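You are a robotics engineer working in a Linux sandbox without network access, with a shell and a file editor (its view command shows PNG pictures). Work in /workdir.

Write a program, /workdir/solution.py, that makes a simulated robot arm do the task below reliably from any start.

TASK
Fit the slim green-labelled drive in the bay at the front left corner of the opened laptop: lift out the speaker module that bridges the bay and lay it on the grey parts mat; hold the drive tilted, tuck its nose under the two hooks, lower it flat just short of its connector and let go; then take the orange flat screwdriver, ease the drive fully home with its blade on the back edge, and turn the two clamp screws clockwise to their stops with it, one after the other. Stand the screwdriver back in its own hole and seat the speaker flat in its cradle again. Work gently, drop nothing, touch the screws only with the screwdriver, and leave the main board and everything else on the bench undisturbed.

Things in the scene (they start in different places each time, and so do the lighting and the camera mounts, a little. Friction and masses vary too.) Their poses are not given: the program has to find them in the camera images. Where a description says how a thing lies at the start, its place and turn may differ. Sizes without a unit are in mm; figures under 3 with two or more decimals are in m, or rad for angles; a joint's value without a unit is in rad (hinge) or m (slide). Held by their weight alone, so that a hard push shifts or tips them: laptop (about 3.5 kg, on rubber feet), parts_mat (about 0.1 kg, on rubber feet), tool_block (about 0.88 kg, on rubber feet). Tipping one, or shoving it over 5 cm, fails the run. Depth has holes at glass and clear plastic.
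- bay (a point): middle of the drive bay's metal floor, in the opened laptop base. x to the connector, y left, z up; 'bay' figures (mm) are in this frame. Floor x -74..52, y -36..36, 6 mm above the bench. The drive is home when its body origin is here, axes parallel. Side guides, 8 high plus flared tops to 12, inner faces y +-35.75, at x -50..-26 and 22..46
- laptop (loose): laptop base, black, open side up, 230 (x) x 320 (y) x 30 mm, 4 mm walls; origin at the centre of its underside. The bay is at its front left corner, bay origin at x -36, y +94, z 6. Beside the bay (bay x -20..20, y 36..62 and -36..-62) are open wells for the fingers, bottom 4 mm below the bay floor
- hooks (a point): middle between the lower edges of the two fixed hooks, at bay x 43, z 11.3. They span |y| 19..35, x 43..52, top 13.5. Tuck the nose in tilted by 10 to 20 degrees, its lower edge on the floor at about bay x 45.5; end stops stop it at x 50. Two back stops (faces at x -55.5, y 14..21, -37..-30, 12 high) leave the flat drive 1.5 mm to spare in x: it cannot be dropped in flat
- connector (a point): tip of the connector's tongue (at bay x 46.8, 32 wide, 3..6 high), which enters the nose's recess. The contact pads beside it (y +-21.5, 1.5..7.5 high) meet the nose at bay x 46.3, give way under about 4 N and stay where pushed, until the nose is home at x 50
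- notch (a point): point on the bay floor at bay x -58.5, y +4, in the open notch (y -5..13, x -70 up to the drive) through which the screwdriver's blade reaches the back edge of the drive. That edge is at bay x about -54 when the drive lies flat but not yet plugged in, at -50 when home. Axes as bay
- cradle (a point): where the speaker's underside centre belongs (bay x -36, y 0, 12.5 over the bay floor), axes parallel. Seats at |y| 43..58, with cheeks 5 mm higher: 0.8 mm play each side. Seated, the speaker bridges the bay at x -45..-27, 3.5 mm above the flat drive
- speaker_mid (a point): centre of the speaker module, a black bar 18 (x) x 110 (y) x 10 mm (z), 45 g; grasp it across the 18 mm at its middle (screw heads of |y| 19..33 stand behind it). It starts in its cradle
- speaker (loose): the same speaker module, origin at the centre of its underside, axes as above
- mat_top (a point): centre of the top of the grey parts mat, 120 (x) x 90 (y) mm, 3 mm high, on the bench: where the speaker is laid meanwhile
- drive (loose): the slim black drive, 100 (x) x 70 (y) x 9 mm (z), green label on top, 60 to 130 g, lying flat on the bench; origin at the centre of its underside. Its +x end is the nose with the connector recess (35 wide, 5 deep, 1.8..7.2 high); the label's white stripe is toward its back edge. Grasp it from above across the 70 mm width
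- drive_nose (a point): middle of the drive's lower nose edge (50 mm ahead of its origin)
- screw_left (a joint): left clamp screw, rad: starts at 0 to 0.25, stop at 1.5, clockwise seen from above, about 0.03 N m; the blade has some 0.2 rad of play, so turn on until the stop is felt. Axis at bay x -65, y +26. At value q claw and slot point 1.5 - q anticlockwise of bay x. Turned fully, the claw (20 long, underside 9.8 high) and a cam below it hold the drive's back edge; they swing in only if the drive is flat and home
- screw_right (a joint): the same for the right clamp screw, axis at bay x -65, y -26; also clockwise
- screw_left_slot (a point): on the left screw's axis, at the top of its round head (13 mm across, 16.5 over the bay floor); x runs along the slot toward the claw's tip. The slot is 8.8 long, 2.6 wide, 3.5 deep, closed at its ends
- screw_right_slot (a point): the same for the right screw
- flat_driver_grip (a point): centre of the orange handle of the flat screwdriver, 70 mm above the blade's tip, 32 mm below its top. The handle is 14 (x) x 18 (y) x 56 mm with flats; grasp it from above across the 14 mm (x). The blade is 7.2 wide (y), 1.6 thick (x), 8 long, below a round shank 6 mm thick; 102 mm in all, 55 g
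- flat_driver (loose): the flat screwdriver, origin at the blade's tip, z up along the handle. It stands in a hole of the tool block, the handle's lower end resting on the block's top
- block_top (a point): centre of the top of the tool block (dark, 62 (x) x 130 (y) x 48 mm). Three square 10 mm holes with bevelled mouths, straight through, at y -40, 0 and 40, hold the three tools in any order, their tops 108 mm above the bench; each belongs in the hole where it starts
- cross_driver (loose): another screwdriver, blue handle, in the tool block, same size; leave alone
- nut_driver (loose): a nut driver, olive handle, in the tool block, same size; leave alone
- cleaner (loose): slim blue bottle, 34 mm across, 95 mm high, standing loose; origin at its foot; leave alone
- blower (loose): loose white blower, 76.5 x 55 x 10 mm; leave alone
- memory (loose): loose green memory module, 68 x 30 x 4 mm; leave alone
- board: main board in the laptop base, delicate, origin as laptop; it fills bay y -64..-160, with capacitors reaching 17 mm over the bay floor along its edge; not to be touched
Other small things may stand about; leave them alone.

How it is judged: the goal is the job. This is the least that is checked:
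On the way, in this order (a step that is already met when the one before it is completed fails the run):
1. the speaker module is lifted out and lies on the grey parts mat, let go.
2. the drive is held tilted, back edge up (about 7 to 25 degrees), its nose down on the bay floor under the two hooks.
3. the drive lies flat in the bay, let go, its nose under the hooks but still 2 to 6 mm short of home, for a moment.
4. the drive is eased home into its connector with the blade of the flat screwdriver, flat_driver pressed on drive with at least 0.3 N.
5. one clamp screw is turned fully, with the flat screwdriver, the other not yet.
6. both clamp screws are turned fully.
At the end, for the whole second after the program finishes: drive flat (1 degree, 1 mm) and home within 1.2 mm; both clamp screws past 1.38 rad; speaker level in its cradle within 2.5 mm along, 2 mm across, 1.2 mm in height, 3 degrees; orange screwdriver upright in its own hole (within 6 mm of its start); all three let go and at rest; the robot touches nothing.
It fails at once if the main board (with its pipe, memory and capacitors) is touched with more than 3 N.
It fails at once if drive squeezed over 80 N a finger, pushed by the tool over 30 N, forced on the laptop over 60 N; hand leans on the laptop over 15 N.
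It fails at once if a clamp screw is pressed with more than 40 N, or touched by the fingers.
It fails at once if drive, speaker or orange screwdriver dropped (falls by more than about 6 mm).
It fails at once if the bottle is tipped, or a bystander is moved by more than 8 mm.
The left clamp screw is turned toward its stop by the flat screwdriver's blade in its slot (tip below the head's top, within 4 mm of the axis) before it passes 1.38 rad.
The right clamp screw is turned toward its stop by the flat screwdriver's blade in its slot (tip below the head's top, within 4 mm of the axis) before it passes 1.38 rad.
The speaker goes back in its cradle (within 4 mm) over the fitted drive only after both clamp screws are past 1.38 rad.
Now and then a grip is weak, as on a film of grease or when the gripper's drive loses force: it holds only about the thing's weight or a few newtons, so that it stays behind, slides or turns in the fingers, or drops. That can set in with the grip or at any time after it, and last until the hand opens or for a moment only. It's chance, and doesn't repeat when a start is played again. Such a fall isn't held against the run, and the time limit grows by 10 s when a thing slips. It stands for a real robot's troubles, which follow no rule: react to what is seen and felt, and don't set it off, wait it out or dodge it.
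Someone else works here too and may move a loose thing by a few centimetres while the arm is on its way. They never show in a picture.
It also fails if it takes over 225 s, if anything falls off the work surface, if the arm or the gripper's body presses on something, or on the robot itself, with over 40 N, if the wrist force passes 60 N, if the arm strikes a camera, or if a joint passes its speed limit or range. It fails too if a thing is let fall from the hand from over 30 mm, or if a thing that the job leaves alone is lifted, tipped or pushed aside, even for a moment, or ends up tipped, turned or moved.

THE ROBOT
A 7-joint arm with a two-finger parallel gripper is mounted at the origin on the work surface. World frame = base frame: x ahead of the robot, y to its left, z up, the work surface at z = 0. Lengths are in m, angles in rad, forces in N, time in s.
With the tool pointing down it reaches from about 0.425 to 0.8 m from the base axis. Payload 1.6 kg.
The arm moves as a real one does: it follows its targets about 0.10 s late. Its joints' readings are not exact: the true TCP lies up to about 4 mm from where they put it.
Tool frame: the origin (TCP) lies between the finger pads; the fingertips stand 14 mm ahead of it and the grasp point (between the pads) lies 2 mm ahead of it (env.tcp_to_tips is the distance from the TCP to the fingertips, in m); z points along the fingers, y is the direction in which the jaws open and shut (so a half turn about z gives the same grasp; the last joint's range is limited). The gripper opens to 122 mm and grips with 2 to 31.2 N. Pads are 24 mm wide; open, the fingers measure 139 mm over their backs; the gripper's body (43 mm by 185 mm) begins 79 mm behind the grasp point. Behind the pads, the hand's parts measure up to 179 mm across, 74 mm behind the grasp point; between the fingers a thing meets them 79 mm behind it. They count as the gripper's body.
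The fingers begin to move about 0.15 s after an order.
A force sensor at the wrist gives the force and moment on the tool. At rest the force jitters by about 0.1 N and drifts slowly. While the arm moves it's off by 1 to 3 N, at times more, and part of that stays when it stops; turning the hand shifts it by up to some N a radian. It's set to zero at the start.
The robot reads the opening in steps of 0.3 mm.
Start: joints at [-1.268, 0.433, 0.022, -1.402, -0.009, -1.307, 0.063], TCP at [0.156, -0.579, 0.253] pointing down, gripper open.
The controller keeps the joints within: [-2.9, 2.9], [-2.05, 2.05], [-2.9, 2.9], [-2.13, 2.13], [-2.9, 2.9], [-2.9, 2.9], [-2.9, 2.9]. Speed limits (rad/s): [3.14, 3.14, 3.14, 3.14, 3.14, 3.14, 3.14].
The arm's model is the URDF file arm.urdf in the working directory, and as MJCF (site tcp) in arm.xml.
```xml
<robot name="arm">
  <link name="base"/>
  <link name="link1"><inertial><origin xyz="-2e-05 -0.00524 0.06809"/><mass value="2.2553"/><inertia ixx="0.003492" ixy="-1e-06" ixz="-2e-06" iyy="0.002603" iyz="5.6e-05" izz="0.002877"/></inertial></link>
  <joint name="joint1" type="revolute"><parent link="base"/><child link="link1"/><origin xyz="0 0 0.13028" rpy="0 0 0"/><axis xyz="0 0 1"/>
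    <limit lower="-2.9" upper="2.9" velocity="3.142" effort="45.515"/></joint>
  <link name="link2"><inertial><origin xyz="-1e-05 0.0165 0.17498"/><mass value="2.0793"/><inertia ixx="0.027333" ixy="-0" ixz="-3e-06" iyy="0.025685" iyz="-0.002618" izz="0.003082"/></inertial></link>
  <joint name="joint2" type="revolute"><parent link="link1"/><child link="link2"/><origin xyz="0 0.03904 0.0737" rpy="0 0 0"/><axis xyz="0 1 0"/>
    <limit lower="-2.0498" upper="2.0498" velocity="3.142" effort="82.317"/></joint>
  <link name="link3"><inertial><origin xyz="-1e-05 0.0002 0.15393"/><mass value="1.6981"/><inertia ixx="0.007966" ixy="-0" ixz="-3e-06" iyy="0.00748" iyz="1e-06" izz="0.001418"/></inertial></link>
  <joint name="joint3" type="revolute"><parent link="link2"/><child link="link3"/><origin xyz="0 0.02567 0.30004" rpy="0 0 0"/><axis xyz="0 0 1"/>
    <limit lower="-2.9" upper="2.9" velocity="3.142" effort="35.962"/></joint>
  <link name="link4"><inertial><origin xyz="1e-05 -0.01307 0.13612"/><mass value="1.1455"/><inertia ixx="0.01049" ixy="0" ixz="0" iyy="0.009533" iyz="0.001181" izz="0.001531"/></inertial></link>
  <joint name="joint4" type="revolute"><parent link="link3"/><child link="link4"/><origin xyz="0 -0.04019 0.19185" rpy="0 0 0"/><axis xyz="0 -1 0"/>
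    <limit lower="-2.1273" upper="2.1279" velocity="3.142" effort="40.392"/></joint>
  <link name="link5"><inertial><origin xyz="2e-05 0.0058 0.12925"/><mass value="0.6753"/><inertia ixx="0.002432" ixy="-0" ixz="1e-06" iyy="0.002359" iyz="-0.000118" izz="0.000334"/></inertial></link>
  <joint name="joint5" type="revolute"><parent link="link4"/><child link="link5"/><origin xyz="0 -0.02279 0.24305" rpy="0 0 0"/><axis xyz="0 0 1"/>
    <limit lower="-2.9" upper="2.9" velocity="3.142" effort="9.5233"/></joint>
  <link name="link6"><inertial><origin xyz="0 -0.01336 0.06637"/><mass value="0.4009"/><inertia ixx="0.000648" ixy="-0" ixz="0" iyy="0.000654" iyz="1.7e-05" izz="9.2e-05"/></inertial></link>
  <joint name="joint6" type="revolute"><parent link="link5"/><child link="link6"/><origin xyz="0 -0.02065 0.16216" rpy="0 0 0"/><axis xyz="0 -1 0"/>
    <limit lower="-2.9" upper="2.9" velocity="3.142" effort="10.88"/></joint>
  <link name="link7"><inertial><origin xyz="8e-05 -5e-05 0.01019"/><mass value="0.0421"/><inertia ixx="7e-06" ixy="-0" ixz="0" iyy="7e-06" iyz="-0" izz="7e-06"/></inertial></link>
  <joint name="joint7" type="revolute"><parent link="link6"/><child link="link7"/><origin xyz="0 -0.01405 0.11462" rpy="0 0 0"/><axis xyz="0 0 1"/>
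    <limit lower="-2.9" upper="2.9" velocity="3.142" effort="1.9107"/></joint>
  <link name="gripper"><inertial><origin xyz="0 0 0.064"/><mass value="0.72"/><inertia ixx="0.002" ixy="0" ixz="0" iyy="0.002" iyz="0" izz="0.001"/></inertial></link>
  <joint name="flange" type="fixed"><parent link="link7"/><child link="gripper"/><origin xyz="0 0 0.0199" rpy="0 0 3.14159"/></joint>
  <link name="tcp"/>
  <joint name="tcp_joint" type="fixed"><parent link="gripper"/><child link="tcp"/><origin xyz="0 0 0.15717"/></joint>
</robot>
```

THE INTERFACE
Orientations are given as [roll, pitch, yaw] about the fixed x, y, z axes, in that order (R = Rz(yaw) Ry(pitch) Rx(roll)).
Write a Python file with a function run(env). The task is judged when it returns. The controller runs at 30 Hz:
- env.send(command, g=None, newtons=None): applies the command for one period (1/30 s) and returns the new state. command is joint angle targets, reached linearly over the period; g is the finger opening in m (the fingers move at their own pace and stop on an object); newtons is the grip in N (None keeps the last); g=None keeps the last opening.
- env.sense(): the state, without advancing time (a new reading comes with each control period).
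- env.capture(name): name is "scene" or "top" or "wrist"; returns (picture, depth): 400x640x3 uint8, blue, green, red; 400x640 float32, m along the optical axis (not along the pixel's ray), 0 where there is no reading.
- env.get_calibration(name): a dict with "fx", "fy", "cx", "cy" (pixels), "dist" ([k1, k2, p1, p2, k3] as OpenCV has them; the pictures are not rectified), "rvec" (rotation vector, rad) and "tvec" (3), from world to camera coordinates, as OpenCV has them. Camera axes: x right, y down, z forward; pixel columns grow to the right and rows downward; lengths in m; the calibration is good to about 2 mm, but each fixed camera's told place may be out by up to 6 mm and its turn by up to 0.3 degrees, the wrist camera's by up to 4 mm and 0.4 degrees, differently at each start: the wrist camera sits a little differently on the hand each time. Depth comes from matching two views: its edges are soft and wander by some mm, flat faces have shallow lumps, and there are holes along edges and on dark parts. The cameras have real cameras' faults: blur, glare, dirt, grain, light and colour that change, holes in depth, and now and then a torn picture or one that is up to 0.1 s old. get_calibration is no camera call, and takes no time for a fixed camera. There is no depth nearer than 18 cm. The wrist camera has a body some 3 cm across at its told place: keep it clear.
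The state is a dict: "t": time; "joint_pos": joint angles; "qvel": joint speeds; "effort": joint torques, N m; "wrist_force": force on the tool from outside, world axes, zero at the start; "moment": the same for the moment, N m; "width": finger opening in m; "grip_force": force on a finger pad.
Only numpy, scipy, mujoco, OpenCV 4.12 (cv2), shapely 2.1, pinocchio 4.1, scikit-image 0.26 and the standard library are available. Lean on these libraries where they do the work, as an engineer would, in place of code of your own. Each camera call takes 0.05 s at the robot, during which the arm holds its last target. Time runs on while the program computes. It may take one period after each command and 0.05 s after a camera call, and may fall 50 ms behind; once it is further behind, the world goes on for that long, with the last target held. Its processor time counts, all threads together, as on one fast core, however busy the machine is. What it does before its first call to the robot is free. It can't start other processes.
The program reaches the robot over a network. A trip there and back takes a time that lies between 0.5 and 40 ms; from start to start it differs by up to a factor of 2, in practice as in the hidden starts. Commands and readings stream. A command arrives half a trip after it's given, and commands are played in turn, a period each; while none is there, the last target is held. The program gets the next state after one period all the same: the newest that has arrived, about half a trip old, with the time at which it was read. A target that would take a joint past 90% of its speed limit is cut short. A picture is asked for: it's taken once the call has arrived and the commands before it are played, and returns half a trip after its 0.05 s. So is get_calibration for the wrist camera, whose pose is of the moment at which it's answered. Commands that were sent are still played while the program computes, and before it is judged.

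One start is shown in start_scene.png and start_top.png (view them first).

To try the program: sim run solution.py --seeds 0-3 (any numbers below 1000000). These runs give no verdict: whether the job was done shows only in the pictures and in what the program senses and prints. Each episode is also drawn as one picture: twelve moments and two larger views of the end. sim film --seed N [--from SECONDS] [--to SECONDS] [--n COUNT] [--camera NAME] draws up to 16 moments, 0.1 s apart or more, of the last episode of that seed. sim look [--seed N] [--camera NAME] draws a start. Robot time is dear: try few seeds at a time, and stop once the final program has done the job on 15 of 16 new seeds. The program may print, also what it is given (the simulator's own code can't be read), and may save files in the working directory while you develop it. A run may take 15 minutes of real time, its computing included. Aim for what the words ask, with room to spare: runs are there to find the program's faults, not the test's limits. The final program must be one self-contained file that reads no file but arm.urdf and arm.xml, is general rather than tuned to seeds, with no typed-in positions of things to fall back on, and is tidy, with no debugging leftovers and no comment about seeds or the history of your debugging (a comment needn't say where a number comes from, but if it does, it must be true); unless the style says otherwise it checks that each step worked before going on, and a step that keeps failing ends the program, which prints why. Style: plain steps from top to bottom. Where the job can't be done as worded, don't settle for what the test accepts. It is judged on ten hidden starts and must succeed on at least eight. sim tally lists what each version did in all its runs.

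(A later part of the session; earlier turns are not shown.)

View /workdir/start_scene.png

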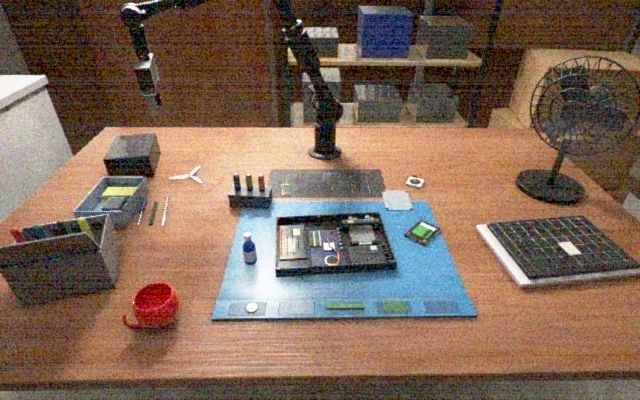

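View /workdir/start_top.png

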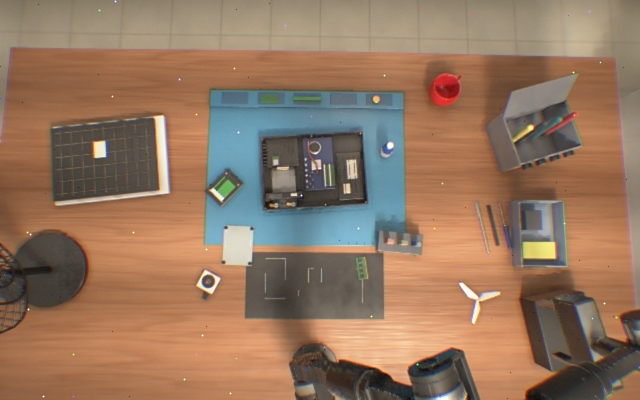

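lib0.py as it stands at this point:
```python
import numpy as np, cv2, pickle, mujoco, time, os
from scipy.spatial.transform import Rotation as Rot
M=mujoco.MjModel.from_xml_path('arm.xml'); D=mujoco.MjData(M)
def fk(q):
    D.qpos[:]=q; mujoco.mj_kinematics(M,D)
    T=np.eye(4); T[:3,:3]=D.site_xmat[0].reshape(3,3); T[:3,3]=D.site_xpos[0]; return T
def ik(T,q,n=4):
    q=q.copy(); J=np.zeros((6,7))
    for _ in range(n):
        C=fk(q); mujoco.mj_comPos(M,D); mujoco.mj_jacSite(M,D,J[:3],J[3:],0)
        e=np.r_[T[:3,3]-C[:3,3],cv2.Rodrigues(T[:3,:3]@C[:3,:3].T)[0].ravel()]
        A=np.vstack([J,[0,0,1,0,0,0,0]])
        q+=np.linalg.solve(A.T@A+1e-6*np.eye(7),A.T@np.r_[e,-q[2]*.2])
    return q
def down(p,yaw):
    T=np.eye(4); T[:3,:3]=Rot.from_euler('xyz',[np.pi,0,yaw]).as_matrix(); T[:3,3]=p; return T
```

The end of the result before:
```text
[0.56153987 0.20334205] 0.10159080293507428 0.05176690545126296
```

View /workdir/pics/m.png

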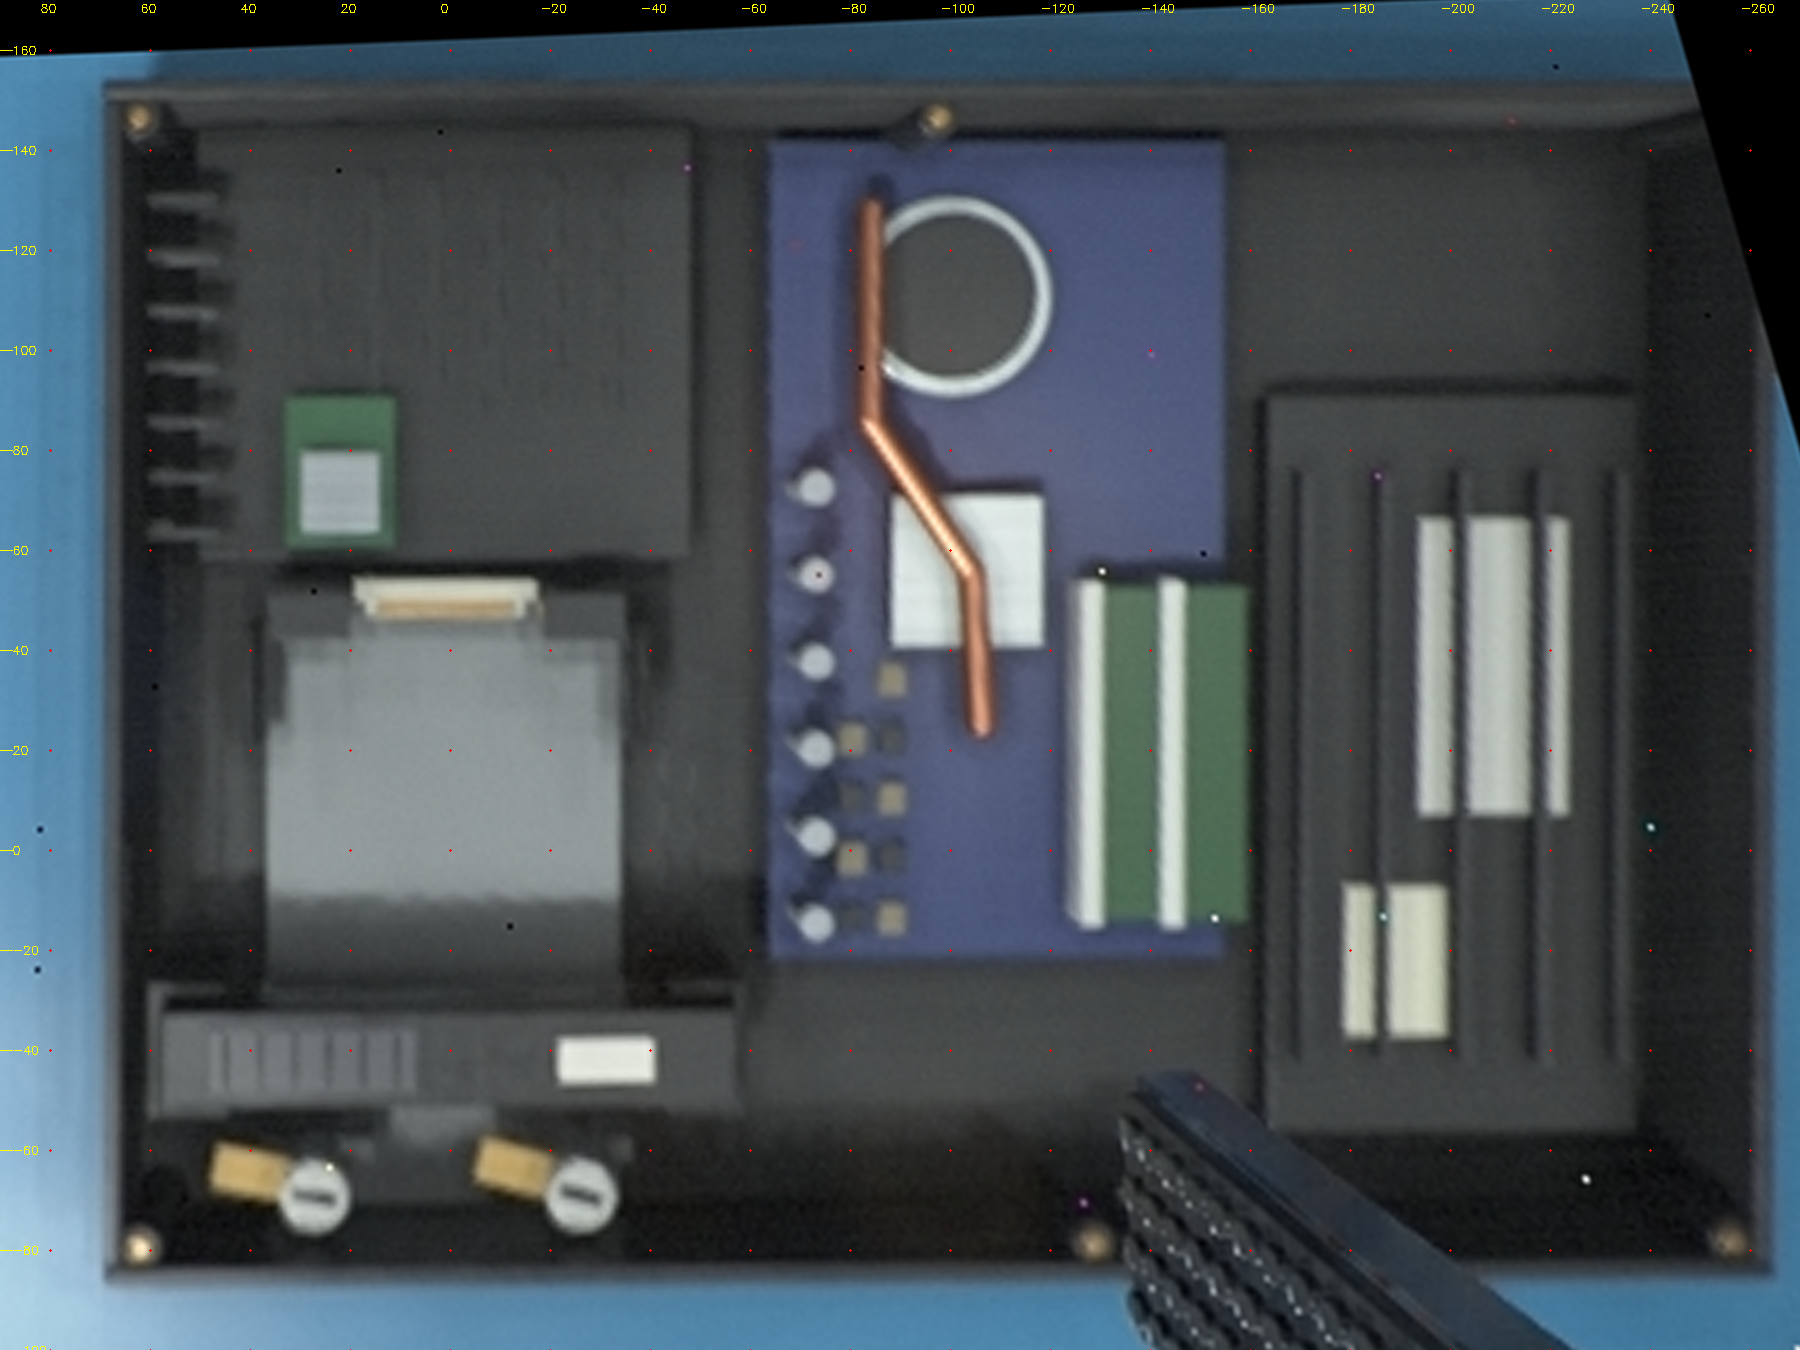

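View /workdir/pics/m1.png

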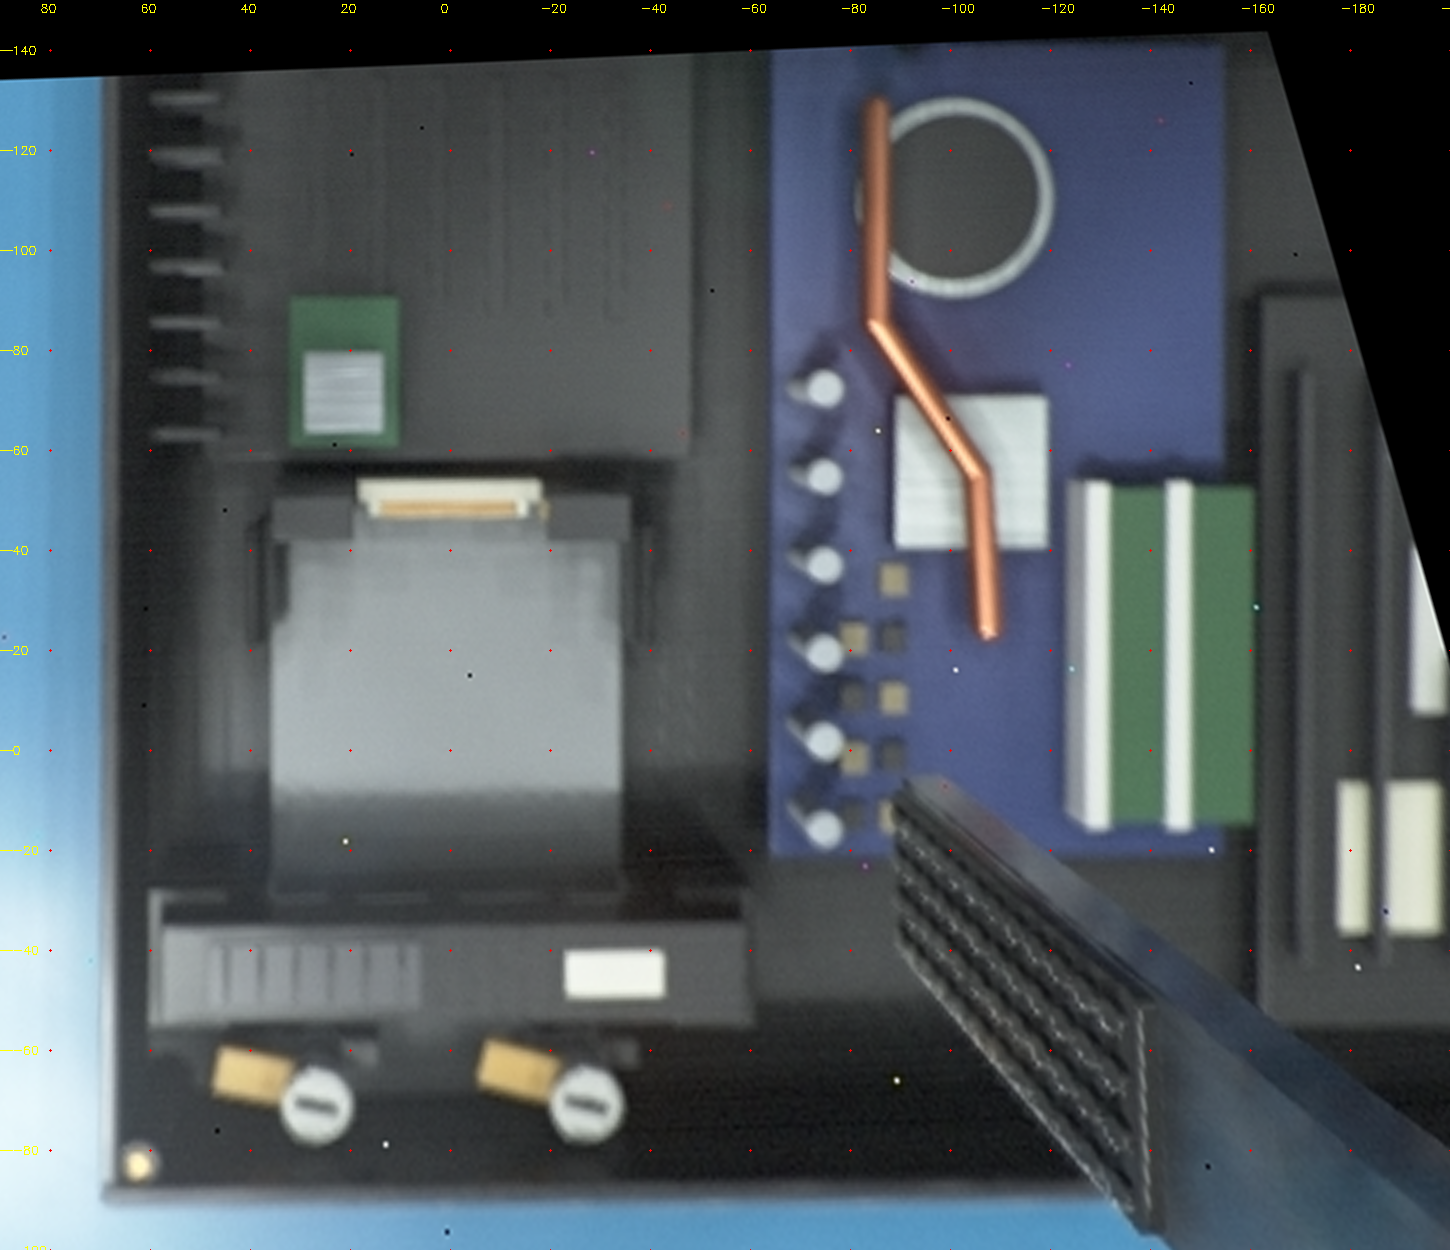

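```bash
cd /workdir; cat > core.py <<'E'
import numpy as np, cv2, pickle, mujoco, time, os
from scipy.spatial.transform import Rotation as Rot
from scipy.optimize import least_squares
np.set_printoptions(suppress=True,linewidth=200,precision=3)
inv=np.linalg.inv
def pose(p=(0,0,0),r=(0,0,0)):
    T=np.eye(4); T[:3,:3]=cv2.Rodrigues(np.array(r,float))[0]; T[:3,3]=p; return T
def flat(x,y,z,yaw): return pose((x,y,z),(0,0,yaw))
def nudge(v): return pose(v[:3],np.radians(v[3:6]))
def vec(T): return np.r_[T[:3,3],np.degrees(cv2.Rodrigues(T[:3,:3])[0].ravel())]
def apply(T,P): return np.asarray(P)@T[:3,:3].T+T[:3,3]
def campose(c): return inv(pose(np.array(c['tvec'])*1e3,c['rvec']))
def Kof(c): return np.array([[c['fx'],0,c['cx']],[0,c['fy'],c['cy']],[0,0,1]])
def project(K,T,P):
    Q=apply(T,P); return Q[...,:2]/Q[...,2:]*K[[0,1],[0,1]]+K[:2,2]
def clean(frames,c):
    im=np.median(frames,0).astype(np.uint8) if len(frames)!=2 else np.mean(frames,0).astype(np.uint8)
    med=cv2.medianBlur(im,3); bad=cv2.absdiff(im,med).max(2)>45; im[bad]=med[bad]
    mp=cv2.initUndistortRectifyMap(Kof(c),c['dist'],None,Kof(c),(640,400),cv2.CV_32FC1)
    return cv2.remap(im.astype(np.float32),*mp,cv2.INTER_CUBIC)
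LIGHT=np.array([1,1,1])/3; DARK=-LIGHT; GREEN=np.array([-.5,1,-.5]); BLUE=np.array([1,-.5,-.5]); BRASS=np.array([-1,0,1.]); 
# rows: point(3) tangent(3) outward(3) colour(3) drop
def line(a,b,colour,drop=0,step=2.):
    a,b=np.array(a,float),np.array(b,float); L=np.linalg.norm(b-a); n=step if isinstance(step,int) else max(2,int(L/step))
    t=(b-a)/L; P=a+np.outer((np.arange(n)+.5)/n,b-a)
    return np.c_[P,np.tile(np.r_[t,t[1],-t[0],0,colour,drop],(n,1))]
def rect(x0,x1,y0,y1,z,colour,sides='0123',drop=0,n=6,m=1.2):
    L=[((x0+m,y0,z),(x1-m,y0,z)),((x1,y0+m,z),(x1,y1-m,z)),((x1-m,y1,z),(x0+m,y1,z)),((x0,y1-m,z),(x0,y0+m,z))]
    return np.vstack([line(*L[int(s)],colour,drop,n) for s in sides])
def circle(x,y,z,r,colour,n=12,a0=0,a1=360):
    a=np.radians(a0+(a1-a0)*(np.arange(n)+.5)/n); c,s=np.cos(a),np.sin(a); o=0*a
    return np.c_[x+r*c,y+r*s,o+z,-s,c,o,c,s,o,np.tile(colour,(n,1)),o]
def seen(E,T):
    eye=inv(T)[:3,3]; P=E[:,:3].copy(); facing=((eye-P)*E[:,6:9]).sum(1)>0
    P[facing,2]-=E[facing,12]; return P
def find(im,K,T,E,reach,mask=None):
    P=seen(E,T); uv=project(K,T,P); t=project(K,T,P+.1*E[:,3:6])-uv; t/=np.linalg.norm(t,axis=1)[:,None]
    n=np.c_[t[:,1],-t[:,0]]; n*=np.sign(((project(K,T,P+.1*E[:,6:9])-uv)*n).sum(1))[:,None]
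    s=np.arange(-reach-1.5,reach+1.6,.5); prof=0
    for w in (-1,0,1):
        g=np.nan_to_num(uv[:,None]+s[None,:,None]*n[:,None]+w*t[:,None]).astype(np.float32)
        prof=prof+(cv2.remap(im,g,None,cv2.INTER_LINEAR)*E[:,None,9:12]).sum(2)/3
    g=prof[:,:-4]+prof[:,1:-3]-prof[:,3:-1]-prof[:,4:]; g/=3; s=s[2:-2]
    i=np.argmax(g*np.exp(-.5*(s/(reach*1.2))**2),1); r=np.arange(len(E))
    for _ in range(2):
        i=np.clip(i,1,len(s)-2); i=i+np.argmax([g[r,i-1],g[r,i],g[r,i+1]],0)-1
    ok=(i>0)&(i<len(s)-1); i=np.clip(i,1,len(s)-2); a,b,c=g[r,i-1],g[r,i],g[r,i+1]
    off=s[i]+.25*(a-c)/np.minimum(a-2*b+c,-1e-6)
    vis=np.isfinite(uv[:,0])&(uv>reach+6).all(1)&(uv<np.array([634,394])-reach).all(1)
    if mask is not None:
        k=np.where(vis)[0]; vis[k]=mask[uv[k,1].astype(int),uv[k,0].astype(int)]==0
    ok&=vis&(b>2.5)
    return P,uv+off[:,None]*n,n,np.where(ok,np.minimum(1,b/10),0),vis
def draw(im,K,T,E,f=None,z=2):
    o=cv2.resize(np.clip(im,0,255).astype(np.uint8),None,fx=z,fy=z,interpolation=cv2.INTER_CUBIC)
    for u in project(K,T,seen(E,T)):
        if np.isfinite(u).all(): cv2.circle(o,tuple((((u+.5)*z-.5)*16).astype(int)),16,(0,0,255),-1,cv2.LINE_AA,4)
    if f is not None:
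        for u,w in zip(f[1],f[3]):
            if w>0: cv2.circle(o,tuple((((u+.5)*z-.5)*16).astype(int)),12,(0,255,0),-1,cv2.LINE_AA,4)
    return o
def fingermask(K,X,width,m=4):
    mask=np.zeros((400,640),np.uint8)
    for s in (-1,1):
        P=[(x,s*(width/2+y),z) for x in (-12-m,12+m) for y in (-m,9+m) for z in (-80,14+m)]
        cv2.fillConvexPoly(mask,cv2.convexHull(project(K,inv(X),P).astype(np.int32)),1)
    return mask
E
cat > ba.py <<'E'
from core import *
from lib0 import fk as fk0
def fk(q): T=fk0(q); T[:3,3]*=1e3; return T
PR=dict(floor=[36.],conn=[54.5,-18,18,9],card=[60.5,91,10.5,32,9],shield=[63,79.5,13.3,29.3,11],caps=[-12,17,-72,3.5,17],board=[-22,143,-154,-64,4],
 plate=[40.5,71,-119,-88.5,9],fan=[111,-100.5,9,20,17],mem1=[-15,54,-131,-126,12],mem2=[-15,54,-147,-142,12],post=[-72,59,22,2.5],post2=[144,59,22],head=[6.5])
def model(p):
    L={}
    L['head']=np.vstack([circle(-65,y,16.5,p['head'][0],LIGHT,20) for y in (26,-26)])
    f=p['floor'][0]; L['floor']=rect(-20,20,-f,f,0,LIGHT,'02',n=12)
    c=p['conn']; L['conn']=np.vstack([rect(50,*c,LIGHT,'1',n=10),rect(50,*c,LIGHT,'02',n=2)])
    L['card']=rect(*p['card'],GREEN,n=7); L['shield']=rect(*p['shield'],LIGHT,n=6)
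    c=p['caps']; L['caps']=np.vstack([circle(c[0]+k*c[1],c[2],c[4],c[3],LIGHT,8) for k in range(6)])
    L['board']=np.vstack([rect(*p['board'],BLUE,'2',n=25),rect(*p['board'],BLUE,'13',n=12)])
    L['plate']=rect(*p['plate'],LIGHT,n=7)
    c=p['fan']; L['fan']=np.vstack([circle(*c[:3],c[3],LIGHT,16,140,400),circle(*c[:3],c[4],DARK,16,140,400)])
    L['mem']=np.vstack([rect(*p[k],LIGHT,'02',n=8) for k in ('mem2',)]+[rect(*p['mem2'],LIGHT,'13',n=2)])
    L['post']=np.vstack([circle(*p['post'],LIGHT,8),circle(*p['post2'],p['post'][3],LIGHT,8)])
    L['rim']=rect(-79,151,-254,66,24,DARK,'123',drop=np.nan,n=30)
    return L
def unpack(v):
    p={};i=0
    for k in PR: p[k]=v[i:i+len(PR[k])]; i+=len(PR[k])
    return p
v0=np.concatenate([PR[k] for k in PR]).astype(float); E=np.vstack(list(model(PR).values()))
views=[]
for k,B in ((0,flat(561.5,203.3,6,.1)),(1,None)):
    log,sh=pickle.load(open(f'd/p1_{k}.pkl','rb'))
    if B is None:
        S=np.array([[533+80-612*.25,138+80-178*.25],[533+80-636*.25,138+80-383*.25]]); d=S[0]-S[1]; yaw=np.arctan2(d[1],d[0])-np.pi/2
        B=flat(*(S.mean(0)+65*np.array([np.cos(yaw),np.sin(yaw)])),6,yaw)
    for i in (2,3,4,5,6,8 if k==0 else 7):
        s,c,fr=sh[i]; im=clean([f[0] for f in fr],c); K=Kof(c); C=campose(c); H=fk(s['joint_pos']); mask=fingermask(K,inv(H)@C,122)
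        best=None
        for dx in (-4,0,4):
          for dy in (-4,0,4):
            T=inv(C)@B@flat(dx,dy,0,0)
            for reach in (6,4,3,2):
                P,uv,n,w,vis=find(im,K,T,E,reach,mask); o=w>0
                r=least_squares(lambda x:np.r_[w[o]*((project(K,T@nudge(x),P[o])-uv[o])*n[o]).sum(1),x*[.1,.1,.1,2,2,.5]],np.zeros(6),loss='cauchy',f_scale=reach/4)
                T=T@nudge(r.x)
            sc=(w[o]*(abs(r.fun[:-6]/w[o])<1)).sum()
            if best is None or sc>best[0]: best=(sc,T)
        views.append(dict(im=im,K=K,T=best[1],mask=mask,H=H,k=k,C=C)); print(k,i,best[0],vis.sum(),vec(inv(B)@C@best[1]))
v=v0.copy(); nv=len(v)
for it,reach in enumerate((3,2,2)):
    E=np.vstack(list(model(unpack(v)).values())); F=[find(w['im'],w['K'],w['T'],E,reach,w['mask']) for w in views]
    def res(x):
        E=np.vstack(list(model(unpack(v+x[:nv])).values())); out=[(v+x[:nv]-v0)*.3]; sg=np.sign(E[:,9:12].sum(1).round(3))
        for j,(w,f) in enumerate(zip(views,F)):
            y=x[nv+7*j:nv+7*j+7]; o=f[3]>0
            out.append(f[3][o]*(((project(w['K'],w['T']@nudge(y),E[o,:3])-f[1][o])*f[2][o]).sum(1)+y[6]*sg[o]))
        return np.concatenate(out)
    r=least_squares(res,np.zeros(nv+7*len(views)),loss='cauchy',f_scale=.4,max_nfev=25)
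    v=v+r.x[:nv]
    for j,w in enumerate(views): w['T']=w['T']@nudge(r.x[nv+7*j:])
    print(np.median(abs(r.fun)),r.x[nv+6::7])
for k,x in unpack(v).items(): print(k,x.round(2))
L=model(unpack(v)); E=np.vstack(list(L.values()))
cv2.imwrite('pics/m.png',np.vstack([np.hstack([draw(w['im'],w['K'],w['T'],E,find(w['im'],w['K'],w['T'],E,2,w['mask']))[:,200:1160] for w in (views[a],views[b])]) for a,b in ((2,3),(8,10))]))
pickle.dump((v,views),open('d/ba.pkl','wb'))
for k in (0,1):
    V=[w for w in views if w['k']==k][1:5]; X0=inv(V[0]['H'])@V[0]['C']; B0=V[0]['C']@V[0]['T']; F=[find(w['im'],w['K'],w['T'],E,2,w['mask']) for w in V]
    def res(x): return np.concatenate([f[3][f[3]>0]*((project(w['K'],inv(w['H']@nudge(x[:6])@X0)@B0@nudge(x[6:12]),E[:,:3])-f[1])*f[2]).sum(1)[f[3]>0] for w,f in zip(V,F)]+[x[:6]*.1])
    r=least_squares(res,np.zeros(12),loss='cauchy',f_scale=.4); x=r.x
    print('X',x[:6],'B',vec(B0@nudge(x[6:])),np.median(abs(r.fun)))
    for w in views:
        if w['k']==k: print(vec(inv(B0@nudge(x[6:]))@w['H']@nudge(x[:6])@X0@w['T']))
E
time python3 ba.py
```

View /workdir/pics/m.png

```text
0 2 301.38205030935785 392 [ 0.203  0.944  0.359  1.138 -0.532 -0.046]
0 3 250.61156525788482 337 [ 0.197  0.244  0.13   1.075 -0.415 -0.112]
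0 4 181.53854594760472 281 [-0.112 -0.125 -0.516 -0.443  0.532 -0.004]
0 5 163.17030333236414 225 [-0.025 -3.495 -0.777 -0.526  0.336  0.068]
0 6 178.02236843815555 268 [ 3.223 -0.086 -1.099  0.013 -0.059  0.004]
0 8 70.35505254533555 107 [-0.907  0.86  -1.682 -0.524  0.39   0.213]
1 2 254.15237072838679 401 [ 0.451  1.829 -0.192  0.743 -0.73  -0.44 ]
1 3 177.50246789013897 348 [ 0.746  0.909 -0.085  1.353 -0.932 -0.86 ]
1 4 159.94801519888418 298 [ 0.368 -0.095 -0.817  0.399 -0.45  -0.41 ]
1 5 148.13690761990017 264 [ 4.426 -0.666 -0.285 -0.585  0.381 -0.315]
1 6 132.2628709016023 271 [ 0.559  3.997 -2.096 -1.618  0.425 -0.682]
1 7 46.28532624421297 67 [-1.173 -0.022 -4.3   -0.914 -0.042 -1.033]
0.1819799200910167 [0.733 1.164 1.585 1.13  1.437 1.326 1.38  2.11  2.25  1.936 2.159 1.847]
0.15938839512190905 [0.662 1.041 1.424 1.029 1.281 1.18  1.296 1.833 1.735 1.669 1.673 1.884]
0.16267566528010852 [0.686 1.072 1.462 1.07  1.326 1.227 1.316 1.941 1.869 1.719 1.805 1.799]
floor [35.42]
conn [ 53.54 -17.35  17.36   9.56]
card [60.16 90.71  9.8  32.23  7.45]
shield [63.97 78.8  13.75 28.27  9.42]
caps [-12.08  16.94 -71.65   2.63  16.92]
board [ -22.94  141.92 -153.98  -65.14    4.52]
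plate [  41.2    70.2  -118.16  -89.04    9.73]
fan [ 110.46 -101.58    7.2    19.26   17.27]
mem1 [ -15.   54. -131. -126.   12.]
mem2 [ -14.16   53.57 -145.19 -141.66   11.97]
post [-72.01  58.97  22.2    1.15]
post2 [143.03  58.97  21.68]
head [6.08]
X [ 1.102  1.521 -0.036 -0.159 -0.081 -0.066] B [563.542 201.789   5.916  -0.124   0.053   5.883] 0.6586919924628944
[-0.605  0.766  1.358  0.542 -0.169  0.014]
[-0.476  0.377  0.702  0.434 -0.217 -0.02 ]
[-0.649  0.28   0.345  0.317 -0.153 -0.025]
[-0.286 -0.081  0.789  0.299 -0.15  -0.043]
[-0.517  0.604  0.317  0.305 -0.096 -0.04 ]
[-1.651  1.361 -0.123  0.123  0.014  0.067]
X [ 1.954 -2.322 -0.221 -0.238 -0.234 -0.701] B [524.469 142.304   5.867  -0.54   -0.258  -6.15 ] 1.0100763330641251
[-0.818  1.011  2.13   0.853  0.282 -0.135]
[-0.413  0.3    1.367  0.872  0.27  -0.215]
[-0.433  0.156  0.871  0.705  0.252 -0.219]
[-0.545  0.433  1.613  0.487  0.03  -0.15 ]
[-0.346  0.624  0.998  0.566 -0.023 -0.251]
[ 0.782  1.516  1.345  2.036  0.288 -0.048]

real	0m29.719s
user	0m51.422s
sys	0m0.232s
```

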